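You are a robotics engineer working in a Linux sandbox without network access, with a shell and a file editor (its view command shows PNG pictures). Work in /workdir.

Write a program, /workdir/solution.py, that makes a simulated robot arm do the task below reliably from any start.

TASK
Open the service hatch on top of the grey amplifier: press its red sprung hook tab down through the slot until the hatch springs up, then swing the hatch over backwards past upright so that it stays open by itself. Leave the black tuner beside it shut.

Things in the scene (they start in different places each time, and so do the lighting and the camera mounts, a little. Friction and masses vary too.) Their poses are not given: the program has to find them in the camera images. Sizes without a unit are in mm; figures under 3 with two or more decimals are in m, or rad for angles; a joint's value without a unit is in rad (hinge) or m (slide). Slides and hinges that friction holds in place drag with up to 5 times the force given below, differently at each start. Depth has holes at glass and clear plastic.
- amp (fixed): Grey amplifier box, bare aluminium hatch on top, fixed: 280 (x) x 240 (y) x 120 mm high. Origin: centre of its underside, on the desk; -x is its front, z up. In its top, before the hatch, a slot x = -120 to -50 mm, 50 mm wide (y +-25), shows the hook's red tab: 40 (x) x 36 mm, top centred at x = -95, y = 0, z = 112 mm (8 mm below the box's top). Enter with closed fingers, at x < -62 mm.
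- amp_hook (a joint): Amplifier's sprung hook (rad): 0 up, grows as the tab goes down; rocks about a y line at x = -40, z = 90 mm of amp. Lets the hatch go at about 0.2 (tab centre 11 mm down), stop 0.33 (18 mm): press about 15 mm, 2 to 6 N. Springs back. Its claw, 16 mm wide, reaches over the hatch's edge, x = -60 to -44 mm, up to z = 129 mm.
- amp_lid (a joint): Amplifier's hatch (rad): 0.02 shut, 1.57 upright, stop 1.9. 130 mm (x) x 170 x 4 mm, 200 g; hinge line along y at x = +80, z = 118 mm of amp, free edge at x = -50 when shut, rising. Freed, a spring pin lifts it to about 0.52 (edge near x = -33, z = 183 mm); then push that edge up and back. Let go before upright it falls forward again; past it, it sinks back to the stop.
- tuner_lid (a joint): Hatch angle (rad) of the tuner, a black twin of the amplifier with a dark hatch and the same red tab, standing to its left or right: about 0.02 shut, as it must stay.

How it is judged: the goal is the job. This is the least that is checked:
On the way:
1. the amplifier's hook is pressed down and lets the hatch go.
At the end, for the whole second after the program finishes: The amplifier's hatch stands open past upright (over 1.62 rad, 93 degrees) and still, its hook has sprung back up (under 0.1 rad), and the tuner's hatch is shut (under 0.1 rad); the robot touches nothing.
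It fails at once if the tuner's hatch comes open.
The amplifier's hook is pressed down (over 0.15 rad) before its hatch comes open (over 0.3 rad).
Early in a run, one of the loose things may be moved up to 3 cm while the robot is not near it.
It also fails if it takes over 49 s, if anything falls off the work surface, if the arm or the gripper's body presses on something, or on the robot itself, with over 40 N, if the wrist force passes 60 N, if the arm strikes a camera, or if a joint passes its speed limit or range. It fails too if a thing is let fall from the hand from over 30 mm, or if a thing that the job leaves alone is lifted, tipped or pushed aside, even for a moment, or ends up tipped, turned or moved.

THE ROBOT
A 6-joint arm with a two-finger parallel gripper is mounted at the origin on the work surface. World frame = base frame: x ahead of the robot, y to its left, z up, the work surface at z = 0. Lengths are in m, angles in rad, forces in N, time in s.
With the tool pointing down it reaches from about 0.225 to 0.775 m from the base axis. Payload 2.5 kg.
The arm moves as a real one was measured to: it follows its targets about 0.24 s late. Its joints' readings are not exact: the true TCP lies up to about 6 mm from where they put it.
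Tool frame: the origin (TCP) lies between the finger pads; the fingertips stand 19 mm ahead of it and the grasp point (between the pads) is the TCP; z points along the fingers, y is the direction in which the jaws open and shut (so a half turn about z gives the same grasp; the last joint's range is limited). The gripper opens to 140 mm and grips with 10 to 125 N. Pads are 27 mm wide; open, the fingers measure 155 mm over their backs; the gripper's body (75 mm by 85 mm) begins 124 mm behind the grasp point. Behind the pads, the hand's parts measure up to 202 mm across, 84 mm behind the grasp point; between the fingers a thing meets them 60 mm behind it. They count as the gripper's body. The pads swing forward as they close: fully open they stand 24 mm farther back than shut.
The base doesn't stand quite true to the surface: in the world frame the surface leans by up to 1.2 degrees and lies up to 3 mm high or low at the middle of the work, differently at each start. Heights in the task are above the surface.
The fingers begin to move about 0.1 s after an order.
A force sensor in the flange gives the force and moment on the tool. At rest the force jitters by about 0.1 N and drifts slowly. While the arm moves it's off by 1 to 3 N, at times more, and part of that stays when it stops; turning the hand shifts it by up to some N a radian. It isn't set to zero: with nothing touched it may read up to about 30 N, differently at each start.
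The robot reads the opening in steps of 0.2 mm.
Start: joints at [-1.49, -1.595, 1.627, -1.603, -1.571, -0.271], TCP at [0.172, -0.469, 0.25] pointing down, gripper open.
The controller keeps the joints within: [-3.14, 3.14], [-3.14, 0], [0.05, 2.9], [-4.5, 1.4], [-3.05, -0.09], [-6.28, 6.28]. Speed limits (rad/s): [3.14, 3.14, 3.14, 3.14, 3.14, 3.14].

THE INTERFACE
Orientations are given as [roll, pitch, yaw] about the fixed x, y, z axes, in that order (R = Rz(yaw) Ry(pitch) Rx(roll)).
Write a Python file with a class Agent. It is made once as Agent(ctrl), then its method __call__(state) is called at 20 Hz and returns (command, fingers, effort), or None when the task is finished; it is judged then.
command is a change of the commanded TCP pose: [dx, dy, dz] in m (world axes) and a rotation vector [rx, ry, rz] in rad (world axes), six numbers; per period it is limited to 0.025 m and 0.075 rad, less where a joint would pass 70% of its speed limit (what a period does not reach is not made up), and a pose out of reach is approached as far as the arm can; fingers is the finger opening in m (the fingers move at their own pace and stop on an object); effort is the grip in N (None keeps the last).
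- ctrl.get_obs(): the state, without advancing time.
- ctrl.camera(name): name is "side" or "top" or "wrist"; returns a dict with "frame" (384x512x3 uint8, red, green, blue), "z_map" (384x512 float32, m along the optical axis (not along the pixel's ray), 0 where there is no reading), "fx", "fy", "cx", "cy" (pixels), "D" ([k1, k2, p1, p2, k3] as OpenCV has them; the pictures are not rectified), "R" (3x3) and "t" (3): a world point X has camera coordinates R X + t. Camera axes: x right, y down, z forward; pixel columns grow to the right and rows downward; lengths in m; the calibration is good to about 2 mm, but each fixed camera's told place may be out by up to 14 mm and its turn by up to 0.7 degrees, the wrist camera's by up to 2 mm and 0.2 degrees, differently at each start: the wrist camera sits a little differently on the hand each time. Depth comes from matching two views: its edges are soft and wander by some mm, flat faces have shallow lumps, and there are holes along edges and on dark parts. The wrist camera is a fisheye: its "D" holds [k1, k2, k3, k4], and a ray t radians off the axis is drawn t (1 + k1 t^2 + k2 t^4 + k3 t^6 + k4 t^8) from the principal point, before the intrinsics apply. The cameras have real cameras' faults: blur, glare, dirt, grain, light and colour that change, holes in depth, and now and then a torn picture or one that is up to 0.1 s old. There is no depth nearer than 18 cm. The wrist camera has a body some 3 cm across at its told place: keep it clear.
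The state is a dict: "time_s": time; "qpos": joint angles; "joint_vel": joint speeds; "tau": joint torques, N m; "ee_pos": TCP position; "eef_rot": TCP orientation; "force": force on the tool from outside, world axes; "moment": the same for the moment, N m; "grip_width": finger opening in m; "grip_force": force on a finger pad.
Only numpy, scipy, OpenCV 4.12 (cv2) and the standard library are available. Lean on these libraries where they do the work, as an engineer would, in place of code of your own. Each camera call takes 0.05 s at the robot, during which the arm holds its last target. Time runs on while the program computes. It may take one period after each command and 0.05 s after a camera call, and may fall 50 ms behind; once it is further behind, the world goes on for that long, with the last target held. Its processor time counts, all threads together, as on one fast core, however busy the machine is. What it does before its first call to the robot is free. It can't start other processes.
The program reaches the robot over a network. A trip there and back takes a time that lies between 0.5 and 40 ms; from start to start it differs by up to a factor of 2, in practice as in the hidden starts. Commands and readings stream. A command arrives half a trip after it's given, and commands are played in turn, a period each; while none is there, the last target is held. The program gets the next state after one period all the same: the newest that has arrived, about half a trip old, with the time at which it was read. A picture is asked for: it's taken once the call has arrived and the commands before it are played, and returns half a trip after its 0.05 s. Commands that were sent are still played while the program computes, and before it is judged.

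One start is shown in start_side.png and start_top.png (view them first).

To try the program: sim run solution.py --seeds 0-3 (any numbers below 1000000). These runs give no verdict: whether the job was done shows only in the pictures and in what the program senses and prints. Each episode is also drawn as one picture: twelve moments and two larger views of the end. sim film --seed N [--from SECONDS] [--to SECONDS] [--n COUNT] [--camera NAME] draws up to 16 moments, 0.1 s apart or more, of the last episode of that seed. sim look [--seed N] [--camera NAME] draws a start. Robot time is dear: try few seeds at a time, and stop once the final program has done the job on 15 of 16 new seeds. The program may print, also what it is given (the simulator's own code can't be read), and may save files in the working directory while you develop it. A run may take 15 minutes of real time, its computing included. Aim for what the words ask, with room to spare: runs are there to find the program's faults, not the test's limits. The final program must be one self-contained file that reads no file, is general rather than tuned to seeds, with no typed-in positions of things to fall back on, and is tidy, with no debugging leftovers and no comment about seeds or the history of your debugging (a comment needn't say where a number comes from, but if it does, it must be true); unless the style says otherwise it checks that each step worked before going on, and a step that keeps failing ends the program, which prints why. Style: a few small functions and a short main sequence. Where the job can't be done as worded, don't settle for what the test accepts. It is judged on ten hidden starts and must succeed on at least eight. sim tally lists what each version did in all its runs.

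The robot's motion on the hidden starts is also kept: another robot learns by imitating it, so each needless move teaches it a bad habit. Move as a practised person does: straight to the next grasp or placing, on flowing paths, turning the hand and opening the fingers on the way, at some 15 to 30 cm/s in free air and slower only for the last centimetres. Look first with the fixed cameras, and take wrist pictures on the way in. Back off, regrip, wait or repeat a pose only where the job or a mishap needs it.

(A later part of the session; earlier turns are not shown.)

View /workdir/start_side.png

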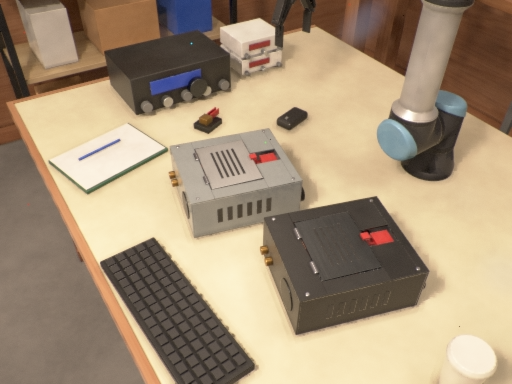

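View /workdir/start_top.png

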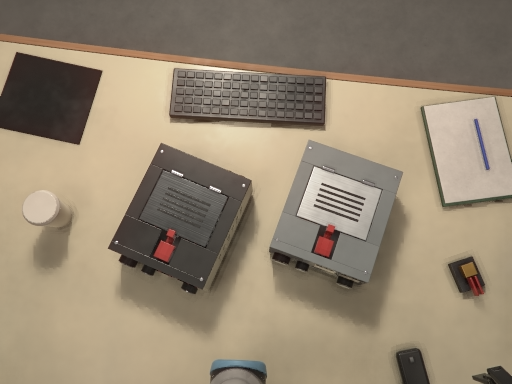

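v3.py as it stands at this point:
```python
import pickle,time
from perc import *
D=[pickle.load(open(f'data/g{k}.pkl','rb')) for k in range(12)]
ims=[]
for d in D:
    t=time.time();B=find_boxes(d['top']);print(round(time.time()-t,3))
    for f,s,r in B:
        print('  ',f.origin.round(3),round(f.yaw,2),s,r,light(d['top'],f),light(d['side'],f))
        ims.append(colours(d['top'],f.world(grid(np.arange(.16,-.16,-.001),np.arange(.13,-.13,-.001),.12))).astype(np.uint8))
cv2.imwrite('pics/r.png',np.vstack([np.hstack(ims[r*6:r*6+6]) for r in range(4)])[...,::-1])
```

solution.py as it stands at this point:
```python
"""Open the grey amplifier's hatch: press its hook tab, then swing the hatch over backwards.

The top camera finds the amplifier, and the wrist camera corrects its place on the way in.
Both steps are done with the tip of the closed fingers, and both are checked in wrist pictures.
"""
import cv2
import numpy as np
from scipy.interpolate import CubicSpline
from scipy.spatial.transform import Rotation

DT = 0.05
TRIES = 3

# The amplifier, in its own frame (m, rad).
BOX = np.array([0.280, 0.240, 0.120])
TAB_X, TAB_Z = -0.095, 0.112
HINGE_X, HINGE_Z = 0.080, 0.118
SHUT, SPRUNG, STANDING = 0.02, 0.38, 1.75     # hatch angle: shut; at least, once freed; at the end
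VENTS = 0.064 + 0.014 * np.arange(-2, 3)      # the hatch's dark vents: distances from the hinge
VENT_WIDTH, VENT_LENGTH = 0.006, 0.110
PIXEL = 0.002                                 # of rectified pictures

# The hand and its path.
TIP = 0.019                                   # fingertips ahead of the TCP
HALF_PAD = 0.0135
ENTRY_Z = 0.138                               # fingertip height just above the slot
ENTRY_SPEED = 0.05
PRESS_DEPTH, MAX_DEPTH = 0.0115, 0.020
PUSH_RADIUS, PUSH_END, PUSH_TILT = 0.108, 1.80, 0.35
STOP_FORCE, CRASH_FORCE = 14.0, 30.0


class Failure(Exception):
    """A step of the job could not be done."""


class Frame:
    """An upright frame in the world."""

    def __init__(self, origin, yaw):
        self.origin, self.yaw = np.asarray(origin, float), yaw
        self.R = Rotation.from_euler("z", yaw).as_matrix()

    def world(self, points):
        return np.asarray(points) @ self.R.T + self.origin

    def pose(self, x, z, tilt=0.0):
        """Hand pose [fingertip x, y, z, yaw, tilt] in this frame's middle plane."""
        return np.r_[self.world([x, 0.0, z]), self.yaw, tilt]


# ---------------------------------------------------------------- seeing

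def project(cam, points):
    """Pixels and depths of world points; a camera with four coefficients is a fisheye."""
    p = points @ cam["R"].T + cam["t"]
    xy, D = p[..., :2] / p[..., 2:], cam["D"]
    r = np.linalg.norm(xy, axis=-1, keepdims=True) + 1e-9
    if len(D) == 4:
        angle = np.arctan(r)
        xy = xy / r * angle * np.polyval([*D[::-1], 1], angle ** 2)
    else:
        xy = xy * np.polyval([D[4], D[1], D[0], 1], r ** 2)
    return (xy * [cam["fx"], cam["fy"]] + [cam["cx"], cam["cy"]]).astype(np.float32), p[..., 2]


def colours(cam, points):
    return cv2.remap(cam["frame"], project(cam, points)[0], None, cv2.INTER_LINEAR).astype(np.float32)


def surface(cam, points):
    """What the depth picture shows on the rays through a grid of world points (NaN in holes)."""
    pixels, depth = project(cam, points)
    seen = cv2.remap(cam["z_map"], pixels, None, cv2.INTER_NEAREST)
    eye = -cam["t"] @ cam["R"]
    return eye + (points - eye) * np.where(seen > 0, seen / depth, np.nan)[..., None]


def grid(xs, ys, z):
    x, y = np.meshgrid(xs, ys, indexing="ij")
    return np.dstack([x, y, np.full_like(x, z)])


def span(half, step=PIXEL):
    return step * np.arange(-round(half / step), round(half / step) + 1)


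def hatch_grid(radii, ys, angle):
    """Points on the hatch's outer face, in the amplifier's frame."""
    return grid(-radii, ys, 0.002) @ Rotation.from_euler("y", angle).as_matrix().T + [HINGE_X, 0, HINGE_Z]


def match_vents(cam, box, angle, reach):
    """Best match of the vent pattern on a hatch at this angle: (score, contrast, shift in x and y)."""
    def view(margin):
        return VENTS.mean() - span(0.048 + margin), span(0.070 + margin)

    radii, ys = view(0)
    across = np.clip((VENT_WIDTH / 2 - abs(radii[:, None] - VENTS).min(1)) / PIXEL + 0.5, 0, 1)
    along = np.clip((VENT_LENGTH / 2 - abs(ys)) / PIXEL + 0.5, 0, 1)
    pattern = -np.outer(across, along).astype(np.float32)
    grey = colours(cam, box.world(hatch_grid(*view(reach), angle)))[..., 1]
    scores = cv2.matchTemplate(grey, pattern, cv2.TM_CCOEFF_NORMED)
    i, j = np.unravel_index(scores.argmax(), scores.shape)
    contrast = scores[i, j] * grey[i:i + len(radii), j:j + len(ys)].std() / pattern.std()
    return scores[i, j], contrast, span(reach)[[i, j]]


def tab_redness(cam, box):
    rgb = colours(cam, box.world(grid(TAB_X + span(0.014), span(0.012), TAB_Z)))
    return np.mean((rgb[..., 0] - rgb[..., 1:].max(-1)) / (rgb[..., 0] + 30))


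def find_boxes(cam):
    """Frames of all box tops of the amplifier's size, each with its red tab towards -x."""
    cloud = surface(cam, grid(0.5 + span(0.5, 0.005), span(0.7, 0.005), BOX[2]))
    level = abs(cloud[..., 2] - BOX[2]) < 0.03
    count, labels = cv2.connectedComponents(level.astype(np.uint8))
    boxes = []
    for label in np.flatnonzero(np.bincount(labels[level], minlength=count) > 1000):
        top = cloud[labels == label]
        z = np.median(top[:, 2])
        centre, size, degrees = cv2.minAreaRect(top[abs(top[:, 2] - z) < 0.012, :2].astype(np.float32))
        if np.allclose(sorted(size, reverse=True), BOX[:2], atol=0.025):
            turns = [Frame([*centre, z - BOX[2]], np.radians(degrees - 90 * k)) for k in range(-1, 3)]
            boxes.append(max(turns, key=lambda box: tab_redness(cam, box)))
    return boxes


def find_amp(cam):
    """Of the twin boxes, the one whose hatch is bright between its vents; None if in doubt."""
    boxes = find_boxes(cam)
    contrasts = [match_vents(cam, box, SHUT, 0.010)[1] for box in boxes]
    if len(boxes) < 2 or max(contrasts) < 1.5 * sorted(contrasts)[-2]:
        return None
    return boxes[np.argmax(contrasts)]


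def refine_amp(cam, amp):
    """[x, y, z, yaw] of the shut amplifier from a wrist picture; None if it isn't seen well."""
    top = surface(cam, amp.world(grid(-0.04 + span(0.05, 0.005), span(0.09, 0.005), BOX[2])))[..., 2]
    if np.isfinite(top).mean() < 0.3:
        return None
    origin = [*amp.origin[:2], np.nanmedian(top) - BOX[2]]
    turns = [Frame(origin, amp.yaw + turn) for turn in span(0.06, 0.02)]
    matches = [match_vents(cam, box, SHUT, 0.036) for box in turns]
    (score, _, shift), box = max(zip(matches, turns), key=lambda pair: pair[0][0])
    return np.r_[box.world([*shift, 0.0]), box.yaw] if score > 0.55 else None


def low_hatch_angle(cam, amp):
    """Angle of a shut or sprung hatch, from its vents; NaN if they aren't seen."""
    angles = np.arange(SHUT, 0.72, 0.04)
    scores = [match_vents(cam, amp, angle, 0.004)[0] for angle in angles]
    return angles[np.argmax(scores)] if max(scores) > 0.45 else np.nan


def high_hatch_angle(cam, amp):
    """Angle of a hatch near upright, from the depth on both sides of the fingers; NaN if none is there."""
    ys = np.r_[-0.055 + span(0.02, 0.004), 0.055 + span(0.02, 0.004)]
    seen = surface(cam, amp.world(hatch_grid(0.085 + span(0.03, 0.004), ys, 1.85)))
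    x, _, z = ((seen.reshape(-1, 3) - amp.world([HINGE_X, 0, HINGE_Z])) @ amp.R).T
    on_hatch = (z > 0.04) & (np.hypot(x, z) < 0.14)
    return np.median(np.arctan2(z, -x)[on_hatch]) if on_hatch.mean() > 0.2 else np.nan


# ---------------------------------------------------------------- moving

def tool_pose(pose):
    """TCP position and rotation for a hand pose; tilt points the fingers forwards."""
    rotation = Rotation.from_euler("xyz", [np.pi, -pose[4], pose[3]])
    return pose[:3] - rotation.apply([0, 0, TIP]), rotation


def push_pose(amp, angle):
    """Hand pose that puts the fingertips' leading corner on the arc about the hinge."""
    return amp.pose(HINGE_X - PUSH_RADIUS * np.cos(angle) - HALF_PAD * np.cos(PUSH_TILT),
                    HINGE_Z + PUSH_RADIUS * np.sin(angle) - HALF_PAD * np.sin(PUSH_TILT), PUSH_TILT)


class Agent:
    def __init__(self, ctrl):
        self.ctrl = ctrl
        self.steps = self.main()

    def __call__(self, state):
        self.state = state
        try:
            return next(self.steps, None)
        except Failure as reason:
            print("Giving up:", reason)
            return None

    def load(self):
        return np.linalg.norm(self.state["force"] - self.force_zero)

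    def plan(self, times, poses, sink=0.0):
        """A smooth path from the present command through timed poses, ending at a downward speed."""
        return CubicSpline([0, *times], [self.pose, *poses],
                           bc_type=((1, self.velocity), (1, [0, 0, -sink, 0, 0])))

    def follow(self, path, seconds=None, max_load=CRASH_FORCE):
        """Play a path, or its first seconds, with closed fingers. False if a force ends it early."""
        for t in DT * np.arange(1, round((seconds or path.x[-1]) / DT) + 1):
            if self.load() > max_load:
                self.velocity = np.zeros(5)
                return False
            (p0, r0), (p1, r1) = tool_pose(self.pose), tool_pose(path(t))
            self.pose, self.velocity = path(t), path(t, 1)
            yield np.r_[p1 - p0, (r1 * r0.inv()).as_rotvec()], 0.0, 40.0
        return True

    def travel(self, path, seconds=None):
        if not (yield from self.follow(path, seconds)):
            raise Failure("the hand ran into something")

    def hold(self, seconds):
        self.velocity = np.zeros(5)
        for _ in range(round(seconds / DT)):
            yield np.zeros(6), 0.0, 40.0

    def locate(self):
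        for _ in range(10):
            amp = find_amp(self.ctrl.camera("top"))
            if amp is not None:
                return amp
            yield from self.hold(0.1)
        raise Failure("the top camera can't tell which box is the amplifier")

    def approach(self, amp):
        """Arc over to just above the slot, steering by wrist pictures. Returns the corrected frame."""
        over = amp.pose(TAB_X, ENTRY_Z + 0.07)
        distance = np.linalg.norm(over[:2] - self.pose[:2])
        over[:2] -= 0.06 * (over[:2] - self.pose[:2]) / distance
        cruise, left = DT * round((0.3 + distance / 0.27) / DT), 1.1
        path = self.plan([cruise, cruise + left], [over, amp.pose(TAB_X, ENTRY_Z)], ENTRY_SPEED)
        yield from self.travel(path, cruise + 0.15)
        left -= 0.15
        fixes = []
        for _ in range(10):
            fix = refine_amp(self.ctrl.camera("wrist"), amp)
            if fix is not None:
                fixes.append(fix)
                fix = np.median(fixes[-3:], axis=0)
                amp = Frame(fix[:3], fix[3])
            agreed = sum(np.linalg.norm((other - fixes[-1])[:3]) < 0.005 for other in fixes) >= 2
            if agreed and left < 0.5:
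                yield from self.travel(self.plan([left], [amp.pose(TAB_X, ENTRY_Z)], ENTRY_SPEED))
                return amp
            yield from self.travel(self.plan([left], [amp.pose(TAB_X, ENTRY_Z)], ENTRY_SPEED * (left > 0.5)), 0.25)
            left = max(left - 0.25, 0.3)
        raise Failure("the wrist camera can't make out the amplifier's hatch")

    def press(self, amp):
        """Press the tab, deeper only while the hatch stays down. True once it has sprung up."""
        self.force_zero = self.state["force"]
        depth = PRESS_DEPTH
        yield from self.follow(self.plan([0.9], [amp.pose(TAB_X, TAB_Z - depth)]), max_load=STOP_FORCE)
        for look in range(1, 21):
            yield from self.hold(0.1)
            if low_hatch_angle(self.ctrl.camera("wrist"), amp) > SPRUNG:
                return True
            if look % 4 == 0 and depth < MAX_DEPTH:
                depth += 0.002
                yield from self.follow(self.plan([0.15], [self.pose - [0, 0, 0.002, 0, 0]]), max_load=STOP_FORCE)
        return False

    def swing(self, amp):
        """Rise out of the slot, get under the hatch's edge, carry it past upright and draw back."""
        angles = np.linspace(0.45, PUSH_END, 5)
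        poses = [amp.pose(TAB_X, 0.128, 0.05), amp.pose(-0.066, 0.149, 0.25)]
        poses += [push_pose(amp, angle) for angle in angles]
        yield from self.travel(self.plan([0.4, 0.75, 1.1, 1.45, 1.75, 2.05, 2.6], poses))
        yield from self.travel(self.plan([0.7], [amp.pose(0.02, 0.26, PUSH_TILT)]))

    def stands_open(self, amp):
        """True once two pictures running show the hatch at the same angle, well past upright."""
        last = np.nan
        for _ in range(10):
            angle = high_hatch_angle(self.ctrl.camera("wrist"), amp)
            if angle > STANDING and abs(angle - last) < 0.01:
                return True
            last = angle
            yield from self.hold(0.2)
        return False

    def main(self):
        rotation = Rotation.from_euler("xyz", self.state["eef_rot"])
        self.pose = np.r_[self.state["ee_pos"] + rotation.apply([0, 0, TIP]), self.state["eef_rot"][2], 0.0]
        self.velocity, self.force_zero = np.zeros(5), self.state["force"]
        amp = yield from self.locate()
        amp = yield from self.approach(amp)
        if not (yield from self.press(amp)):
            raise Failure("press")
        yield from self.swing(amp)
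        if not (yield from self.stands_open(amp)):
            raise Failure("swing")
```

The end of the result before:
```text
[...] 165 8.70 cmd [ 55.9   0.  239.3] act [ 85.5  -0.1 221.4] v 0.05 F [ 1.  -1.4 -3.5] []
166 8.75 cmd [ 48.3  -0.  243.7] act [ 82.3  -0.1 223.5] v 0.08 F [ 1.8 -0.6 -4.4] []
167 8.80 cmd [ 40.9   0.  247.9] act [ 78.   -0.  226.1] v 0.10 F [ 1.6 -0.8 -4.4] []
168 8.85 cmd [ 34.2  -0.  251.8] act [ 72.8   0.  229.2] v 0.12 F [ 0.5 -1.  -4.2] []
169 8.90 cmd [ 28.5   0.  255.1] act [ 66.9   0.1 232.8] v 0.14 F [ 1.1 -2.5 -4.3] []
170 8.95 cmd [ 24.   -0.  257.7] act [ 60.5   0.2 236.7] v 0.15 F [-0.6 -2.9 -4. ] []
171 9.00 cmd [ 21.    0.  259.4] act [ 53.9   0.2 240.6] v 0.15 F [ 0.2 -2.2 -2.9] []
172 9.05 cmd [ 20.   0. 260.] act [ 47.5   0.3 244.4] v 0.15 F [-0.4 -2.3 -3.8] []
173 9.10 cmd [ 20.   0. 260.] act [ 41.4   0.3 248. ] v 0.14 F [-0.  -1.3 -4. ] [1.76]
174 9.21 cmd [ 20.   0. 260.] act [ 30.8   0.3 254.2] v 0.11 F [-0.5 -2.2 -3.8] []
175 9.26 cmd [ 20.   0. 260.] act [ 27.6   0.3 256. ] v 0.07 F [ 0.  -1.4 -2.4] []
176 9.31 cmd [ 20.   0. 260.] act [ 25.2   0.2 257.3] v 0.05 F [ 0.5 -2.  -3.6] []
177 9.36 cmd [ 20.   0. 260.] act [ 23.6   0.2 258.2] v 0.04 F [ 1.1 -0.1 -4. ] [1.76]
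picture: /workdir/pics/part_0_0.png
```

```bash
cd /workdir; cat > v6.py <<'E'
import sys,pickle,glob
from solution import *
from scipy.optimize import least_squares
from scipy.signal import lfilter
import matplotlib; 
E
cat > v6.py <<'E'
import sys,pickle,glob
from solution import *
from scipy.optimize import least_squares
from scipy.signal import lfilter
ims=[]
for fn in glob.glob('runs/*'):
    L=pickle.load(open(fn,'rb')); a=[c[3] for c in L['call'] if c[0]=='low_hatch_angle'][0]; A=Frame(a[:3],a[3])
    t=np.array([s['time_s'] for s,_ in L['st']]); cmd=np.array([tool_pose(p)[0] for _,p in L['st']]); act=np.array([s['ee_pos'] for s,_ in L['st']])
    tc=np.r_[t[1:]-.05,t[-1]]; T=np.arange(0,t[-1],.002); u=cmd[np.clip(np.searchsorted(tc,T)-1,0,None)]
    def res(x):
        y=u-u[0]
        for tau in x[1:]:
            k=np.exp(-.002/abs(tau)); y=lfilter([1-k],[1,-k],y,axis=0)
        return (np.stack([np.interp(t-x[0],T,y[:,j]) for j in range(3)],1)+u[0]-act).ravel()
    for x0 in([.1,.1],[.05,.1,.05]):
        r=least_squares(res,x0); print(r.x,r.fun.std())
    cams=[c for n,i,c in L['cam'][-2:]]+[L['end']['wrist']]
    for c in cams:
        print(high_hatch_angle(c,A))
        im=np.full((300,400,3),255,np.uint8)
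        P=(surface(c,A.world(hatch_grid(.07+span(.08,.001),span(.075,.003),1.85))).reshape(-1,3)-A.origin)@A.R
        for x,y,z in P[np.isfinite(P[:,0])]:
            if abs(y)>.03: cv2.circle(im,(int(x*2000),int(300-(z-.11)*2000)),0,(255,0,0) if y>0 else (0,0,255))
        for an in(1.57,1.75,1.9): cv2.line(im,(160,284),(int(160-260*np.cos(an)),int(284-260*np.sin(an))),(0,160,0))
        ims.append(im)
cv2.imwrite('pics/r.png',np.vstack([np.hstack(ims[:3]),np.hstack(ims[3:])]))
E
python3 v6.py; sim film --seed 0 --from 8.2 --to 10.8 --n 12 --camera top
```

View /workdir/pics/r.png

```text
[0.12593275 0.14610923] 0.0006558681942427215
[0.08119297 0.13451977 0.05637732] 0.000655096961449673
1.7566485405101535
1.7582972060474085
1.7574162265247495
[0.12858829 0.14371428] 0.00040401706932262344
[0.08477072 0.1321397  0.05521518] 0.00039819697570766925
1.9174239723278137
1.9153829489429364
1.9159336685035435
picture: /workdir/pics/part_1_0.png
```

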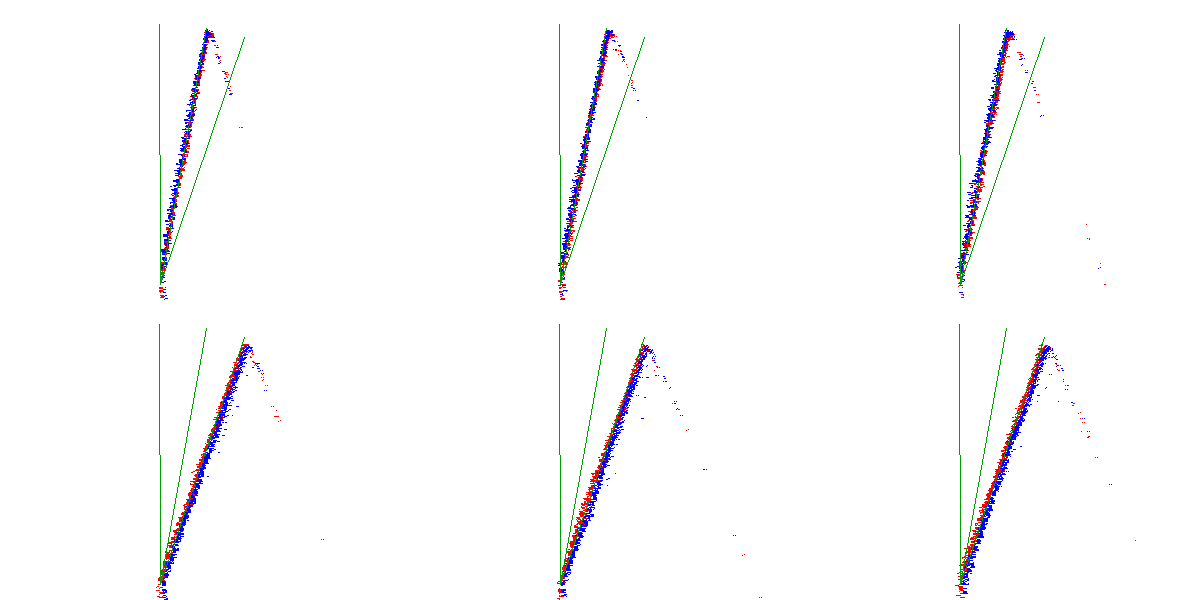

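```bash
cd /workdir; python3 - <<'E'
s=open('solution.py').read()
a=s.index('# The amplifier, in its own'); b=s.index('class Failure')
s=s[:a]+'''# The amplifier, in its own frame (m, rad).
BOX = np.array([0.280, 0.240, 0.120])
TAB_X, TAB_Z = -0.095, 0.112
TAB_DRIFT = 0.37                              # the rocking tab moves this much to the front per depth
HINGE_X, HINGE_Z = 0.080, 0.118
SHUT, SPRUNG, STANDING = 0.02, 0.30, 1.70     # hatch angle: shut; least once freed; least at the end
VENTS = 0.064 + 0.014 * np.arange(-2, 3)      # the hatch's dark vents: distances from the hinge
VENT_WIDTH, VENT_LENGTH = 0.006, 0.110
PIXEL = 0.002                                 # of rectified pictures

# The hand and its path (m, rad, s, N). Places are those of the closed fingers' tip.
TIP, HALF_PAD = 0.019, 0.0135
LEAD = 0.14                                   # commands run this far ahead, or the arm's lag cuts corners
ENTRY_X, ENTRY_Z, ENTRY_SPEED = -0.092, 0.138, 0.07
PRESS_DEPTH, PRESS_STEP = 0.0125, 0.0015
PUSH_RADIUS, PUSH_END, PUSH_TILT = 0.110, 1.83, 0.45
PRESS_FORCE, CRASH_FORCE = 16.0, 35.0


'''+s[b:]
s=s.replace("grid(0.5 + span(0.5, 0.005), span(0.7, 0.005), BOX[2])","grid(span(0.9, 0.005), span(0.9, 0.005), BOX[2])")
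s=s.replace("if len(boxes) < 2 or max(contrasts) < 1.5 * sorted(contrasts)[-2]:","if not boxes or max(contrasts) < 1.5 * max([15.0, *sorted(contrasts)[:-1]]):")
s=s.replace("SHUT, 0.036)","SHUT, 0.040)")
a=s.index('def tool_pose')
s=s[:a]+'''def tool_pose(pose):
    """TCP position and rotation for a hand pose; tilt points the fingers forwards."""
    rotation = Rotation.from_euler("xyz", [np.pi, -pose[4], pose[3]])
    return pose[:3] - rotation.apply([0, 0, TIP]), rotation


def press_pose(amp, depth):
    """Hand pose that follows the tab down its arc, as the pads don't slide on it."""
    return amp.pose(ENTRY_X - 0.001 - TAB_DRIFT * depth, TAB_Z - depth)


def push_pose(amp, angle):
    """Hand pose that puts the fingertips' leading corner on an arc about the hinge."""
    return amp.pose(HINGE_X - PUSH_RADIUS * np.cos(angle) - HALF_PAD * np.cos(PUSH_TILT),
                    HINGE_Z + PUSH_RADIUS * np.sin(angle) - HALF_PAD * np.sin(PUSH_TILT), PUSH_TILT)


class Agent:
    """Each step is a generator of commands. The fingers close on the way in and stay closed."""

    def __init__(self, ctrl):
        self.ctrl = ctrl
        self.steps = self.main()

    def __call__(self, state):
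        self.state = state
        try:
            return next(self.steps), 0.0, 40.0
        except StopIteration:
            print("The hatch stands open.")
        except Failure as reason:
            print("Giving up:", reason)
        return None

    def command(self, pose, velocity):
        """Advance the path to this pose and velocity; returns the change of the commanded TCP pose."""
        p0, r0 = tool_pose(self.pose + LEAD * self.velocity)
        p1, r1 = tool_pose(pose + LEAD * velocity)
        self.pose, self.velocity = pose, velocity
        return np.r_[p1 - p0, (r1 * r0.inv()).as_rotvec()]

    def hold(self, seconds):
        for _ in range(round(seconds / DT)):
            yield self.command(self.pose, np.zeros(5))

    def glide(self, times, poses, sink=0.0, only=None, max_force=CRASH_FORCE):
        """Follow a spline through timed poses that ends sinking at a given speed, or only its first
        seconds. False if too much force ends it early."""
        path = CubicSpline([0, *times], [self.pose, *poses], bc_type=((1, self.velocity), (1, [0, 0, -sink, 0, 0])))
        for t in DT * np.arange(1, round((only or times[-1]) / DT) + 1):
            if np.linalg.norm(self.state["force"] - self.force_zero) > max_force:
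                yield from self.hold(DT)
                return False
            yield self.command(path(t), path(t, 1))
        return True

    def travel(self, *args, **kwargs):
        if not (yield from self.glide(*args, **kwargs)):
            raise Failure("the hand ran into something")

    def locate(self):
        for _ in range(10):
            amp = find_amp(self.ctrl.camera("top"))
            if amp is not None:
                return amp
            yield from self.hold(0.1)
        raise Failure("the top camera can't tell which box is the amplifier")

    def reach(self, amp):
        """Head for the slot, as far as the point where the wrist camera has a good view."""
        near = amp.pose(ENTRY_X, ENTRY_Z + 0.07)
        distance = np.linalg.norm(near[:2] - self.pose[:2])
        near[:2] -= 0.06 * (near[:2] - self.pose[:2]) / distance
        seconds = DT * round((0.35 + distance / 0.28) / DT)
        yield from self.travel([seconds, seconds + 0.85], [near, amp.pose(ENTRY_X, ENTRY_Z)], ENTRY_SPEED, only=seconds)

    def aim(self, amp):
        """Come down to just above the slot, steered by wrist pictures. Returns the corrected frame."""
        fixes = []
        for look in range(12):
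            fix = refine_amp(self.ctrl.camera("wrist"), amp)
            if fix is not None:
                fixes = [*fixes[-2:], fix]
                fix = np.median(fixes, axis=0)
                amp = Frame(fix[:3], fix[3])
            seconds, entry = max(0.85 - 0.2 * look, 0.4), amp.pose(ENTRY_X, ENTRY_Z)
            if look >= 2 and sum(np.linalg.norm(fix[:3] - amp.origin) < 0.004 for fix in fixes) >= 2:
                yield from self.travel([seconds], [entry], ENTRY_SPEED)
                return amp
            yield from self.travel([seconds], [entry], ENTRY_SPEED if look < 2 else 0.0, only=0.2)
        raise Failure("the wrist camera can't make out the amplifier's hatch")

    def press(self, amp):
        """Press the tab, and deeper only while the hatch stays down. True once it has sprung up."""
        self.force_zero = self.state["force"]
        yield from self.glide([0.4, 0.8], [press_pose(amp, 0.0), press_pose(amp, PRESS_DEPTH)], max_force=PRESS_FORCE)
        for step in range(1, 6):
            for _ in range(4):
                yield from self.hold(0.1)
                if low_hatch_angle(self.ctrl.camera("wrist"), amp) > SPRUNG:
                    return True
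            depth = min(PRESS_DEPTH + PRESS_STEP * step, amp.origin[2] + TAB_Z - self.pose[2] + PRESS_STEP)
            yield from self.glide([0.2], [press_pose(amp, depth)], max_force=PRESS_FORCE)
        return False

    def swing(self, amp):
        """Rise out of the slot, meet the hatch's edge from below, carry it past upright and draw back."""
        poses = [amp.pose(ENTRY_X, 0.130, 0.08), amp.pose(-0.064, 0.144, 0.32)]
        poses += [push_pose(amp, angle) for angle in (0.32, 0.52, 0.90, 1.40, PUSH_END)]
        yield from self.travel([0.4, 0.7, 1.0, 1.3, 1.6, 1.9, 2.45], poses)
        yield from self.travel([0.65], [amp.pose(0.035, 0.262, PUSH_TILT)])

    def stands_open(self, amp):
        """True once two pictures running show the hatch at the same angle, well past upright."""
        last = np.nan
        for _ in range(10):
            angle = high_hatch_angle(self.ctrl.camera("wrist"), amp)
            if angle > STANDING and abs(angle - last) < 0.008:
                return True
            last = angle
            yield from self.hold(0.25)
        return False

    def back_off(self, amp):
        """Return to above the slot, clear of the hatch. True if the hatch is seen to be shut."""
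        height = max(self.pose[2] - amp.origin[2], ENTRY_Z)
        yield from self.travel([0.8, 1.6], [amp.pose(ENTRY_X, height), amp.pose(ENTRY_X, ENTRY_Z + 0.02)])
        return low_hatch_angle(self.ctrl.camera("wrist"), amp) < SPRUNG

    def main(self):
        position, angles = self.state["ee_pos"], self.state["eef_rot"]
        self.pose = np.r_[position + Rotation.from_euler("xyz", angles).apply([0, 0, TIP]), angles[2], 0.0]
        self.velocity, self.force_zero = np.zeros(5), self.state["force"]

        amp = yield from self.locate()
        yield from self.reach(amp)
        shut = True
        for _ in range(TRIES):
            if shut:
                amp = yield from self.aim(amp)
                shut = not (yield from self.press(amp))
            if not shut:
                yield from self.swing(amp)
                if (yield from self.stands_open(amp)):
                    return
            shut = yield from self.back_off(amp)
        raise Failure("the hook doesn't let the hatch go" if shut else "the hatch doesn't stay open")
'''
open('solution.py','w').write(s)
E
cat > sim_off.py <<'E'
from solution import *
A=Frame([0,0,0],0); np.set_printoptions(suppress=True,precision=1)
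poses = [A.pose(ENTRY_X, 0.130, 0.08), A.pose(-0.064, 0.144, 0.32)]+[push_pose(A, a) for a in (0.32, 0.52, 0.90, 1.40, PUSH_END)]
P=CubicSpline([0,0.4, 0.7, 1.0, 1.3, 1.6, 1.9, 2.45],[press_pose(A,PRESS_DEPTH)]+poses,bc_type='clamped')
for t in np.arange(0,2.46,.05):
    p,v=P(t),P(t,1); a=p[4]; d=HALF_PAD*np.array([np.cos(a),np.sin(a)]); c=p[[0,2]]+d; r=p[[0,2]]-d
    th=np.arange(0,1.9,.002); e=np.stack([HINGE_X-.13*np.cos(th),HINGE_Z+.13*np.sin(th)],1); ok=((e-c)@d>0)
    print('%.2f'%t,c*1e3,r*1e3,'tilt %.2f w %.2f v %.3f dir %.0f'%(a,v[4],np.linalg.norm(v[:3]),np.degrees(np.arctan2(v[2],v[0]))),'lid %.2f'%th[ok.argmax()], 'R %.0f'%(1e3*np.hypot(c[0]-.08,c[1]-.118)))
E
python3 sim_off.py
```

```text
0.00 [-84.1  99.5] [-111.1   99.5] tilt 0.00 w 0.00 v 0.000 dir 0 lid 0.00 R 165
0.05 [-84.2 100.3] [-111.2  100.3] tilt 0.00 w 0.01 v 0.033 dir 94 lid 0.00 R 165
0.10 [-84.3 102.7] [-111.3  102.7] tilt 0.00 w 0.04 v 0.059 dir 92 lid 0.00 R 165
0.15 [-84.4 106.2] [-111.4  106.1] tilt 0.00 w 0.08 v 0.079 dir 89 lid 0.00 R 165
0.20 [-84.2 110.6] [-111.2  110.4] tilt 0.01 w 0.15 v 0.093 dir 86 lid 0.00 R 164
0.25 [-83.6 115.6] [-110.6  115.1] tilt 0.02 w 0.23 v 0.102 dir 81 lid 0.00 R 164
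0.30 [-82.6 120.9] [-109.6  120. ] tilt 0.03 w 0.34 v 0.105 dir 75 lid 0.00 R 163
0.35 [-81.  126.1] [-107.9  124.7] tilt 0.05 w 0.46 v 0.105 dir 67 lid 0.00 R 161
0.40 [-78.5 131.1] [-105.5  128.9] tilt 0.08 w 0.60 v 0.103 dir 56 lid 0.00 R 159
0.45 [-75.3 135.4] [-102.1  132.4] tilt 0.11 w 0.73 v 0.103 dir 44 lid 0.00 R 156
0.50 [-71.3 139.2] [-98.  135.1] tilt 0.15 w 0.82 v 0.105 dir 33 lid 0.00 R 153
0.55 [-66.8 142.3] [-93.3 137.1] tilt 0.20 w 0.86 v 0.108 dir 25 lid 0.00 R 149
0.60 [-61.8 144.9] [-88.  138.5] tilt 0.24 w 0.87 v 0.111 dir 18 lid 0.00 R 144
0.65 [-56.6 146.8] [-82.5 139.4] tilt 0.28 w 0.82 v 0.112 dir 12 lid 0.04 R 140
0.70 [-51.2 148.2] [-76.8 139.8] tilt 0.32 w 0.74 v 0.112 dir 7 lid 0.17 R 135
0.75 [-45.8 149.1] [-71.1 139.8] tilt 0.35 w 0.63 v 0.109 dir 3 lid 0.25 R 130
0.80 [-40.6 149.7] [-65.6 139.6] tilt 0.38 w 0.53 v 0.104 dir 1 lid 0.31 R 125
0.85 [-35.7 150.1] [-60.5 139.4] tilt 0.41 w 0.43 v 0.096 dir 2 lid 0.36 R 120
0.90 [-31.3 150.6] [-55.9 139.4] tilt 0.43 w 0.33 v 0.085 dir 5 lid 0.40 R 116
0.95 [-27.5 151.3] [-51.9 139.8] tilt 0.44 w 0.24 v 0.072 dir 13 lid 0.44 R 113
1.00 [-24.4 152.6] [-48.7 140.9] tilt 0.45 w 0.15 v 0.061 dir 29 lid 0.47 R 110
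1.05 [-22.2 154.5] [-46.5 142.6] tilt 0.46 w 0.07 v 0.057 dir 50 lid 0.49 R 109
1.10 [-20.7 157.1] [-44.9 145.1] tilt 0.46 w 0.01 v 0.063 dir 66 lid 0.52 R 108
1.15 [-19.6 160.2] [-43.8 148.3] tilt 0.46 w -0.03 v 0.072 dir 73 lid 0.54 R 108
1.20 [-18.5 163.9] [-42.7 152. ] tilt 0.46 w -0.05 v 0.082 dir 74 lid 0.56 R 109
1.25 [-17.2 168.1] [-41.5 156.3] tilt 0.45 w -0.05 v 0.093 dir 72 lid 0.59 R 109
1.30 [-15.5 172.7] [-39.8 160.9] tilt 0.45 w -0.04 v 0.105 dir 67 lid 0.62 R 110
1.35 [-13.  177.6] [-37.3 165.9] tilt 0.45 w -0.02 v 0.117 dir 61 lid 0.66 R 110
1.40 [ -9.7 182.8] [-34.1 171.1] tilt 0.45 w -0.00 v 0.129 dir 55 lid 0.71 R 111
1.45 [ -5.7 188.2] [-30.  176.5] tilt 0.45 w 0.01 v 0.141 dir 50 lid 0.76 R 111
1.50 [ -0.8 193.6] [-25.1 181.9] tilt 0.45 w 0.01 v 0.152 dir 45 lid 0.81 R 111
1.55 [  5. 199.] [-19.3 187.3] tilt 0.45 w 0.01 v 0.163 dir 40 lid 0.87 R 110
1.60 [ 11.6 204.2] [-12.7 192.4] tilt 0.45 w 0.01 v 0.174 dir 36 lid 0.94 R 110
1.65 [ 19.1 209.1] [ -5.2 197.3] tilt 0.45 w 0.01 v 0.183 dir 31 lid 1.00 R 110
1.70 [ 27.2 213.6] [  2.9 201.8] tilt 0.45 w 0.00 v 0.188 dir 27 lid 1.08 R 109
1.75 [ 35.8 217.7] [ 11.5 205.9] tilt 0.45 w -0.00 v 0.189 dir 24 lid 1.15 R 109
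1.80 [ 44.5 221.2] [ 20.1 209.5] tilt 0.45 w -0.00 v 0.185 dir 21 lid 1.22 R 109
1.85 [ 53.  224.2] [ 28.7 212.4] tilt 0.45 w -0.00 v 0.177 dir 17 lid 1.29 R 110
1.90 [ 61.3 226.4] [ 37.  214.7] tilt 0.45 w -0.00 v 0.164 dir 13 lid 1.36 R 110
1.95 [ 69.  227.9] [ 44.7 216.1] tilt 0.45 w -0.00 v 0.150 dir 9 lid 1.42 R 110
2.00 [ 76.1 228.7] [ 51.8 217. ] tilt 0.45 w -0.00 v 0.136 dir 4 lid 1.47 R 111
2.05 [ 82.6 229. ] [ 58.3 217.2] tilt 0.45 w -0.00 v 0.123 dir 0 lid 1.52 R 111
2.10 [ 88.4 228.8] [ 64.  217.1] tilt 0.45 w 0.00 v 0.109 dir -4 lid 1.56 R 111
2.15 [ 93.5 228.3] [ 69.2 216.5] tilt 0.45 w 0.00 v 0.096 dir -8 lid 1.60 R 111
2.20 [ 97.9 227.5] [ 73.5 215.8] tilt 0.45 w 0.00 v 0.082 dir -12 lid 1.63 R 111
2.25 [101.5 226.7] [ 77.2 214.9] tilt 0.45 w 0.00 v 0.068 dir -15 lid 1.66 R 111
2.30 [104.4 225.8] [ 80.1 214.1] tilt 0.45 w 0.00 v 0.053 dir -18 lid 1.68 R 111
2.35 [106.5 225.1] [ 82.2 213.3] tilt 0.45 w 0.00 v 0.036 dir -21 lid 1.69 R 110
2.40 [107.8 224.5] [ 83.5 212.8] tilt 0.45 w 0.00 v 0.019 dir -24 lid 1.70 R 110
2.45 [108.2 224.3] [ 83.9 212.6] tilt 0.45 w 0.00 v 0.000 dir 0 lid 1.71 R 110
```

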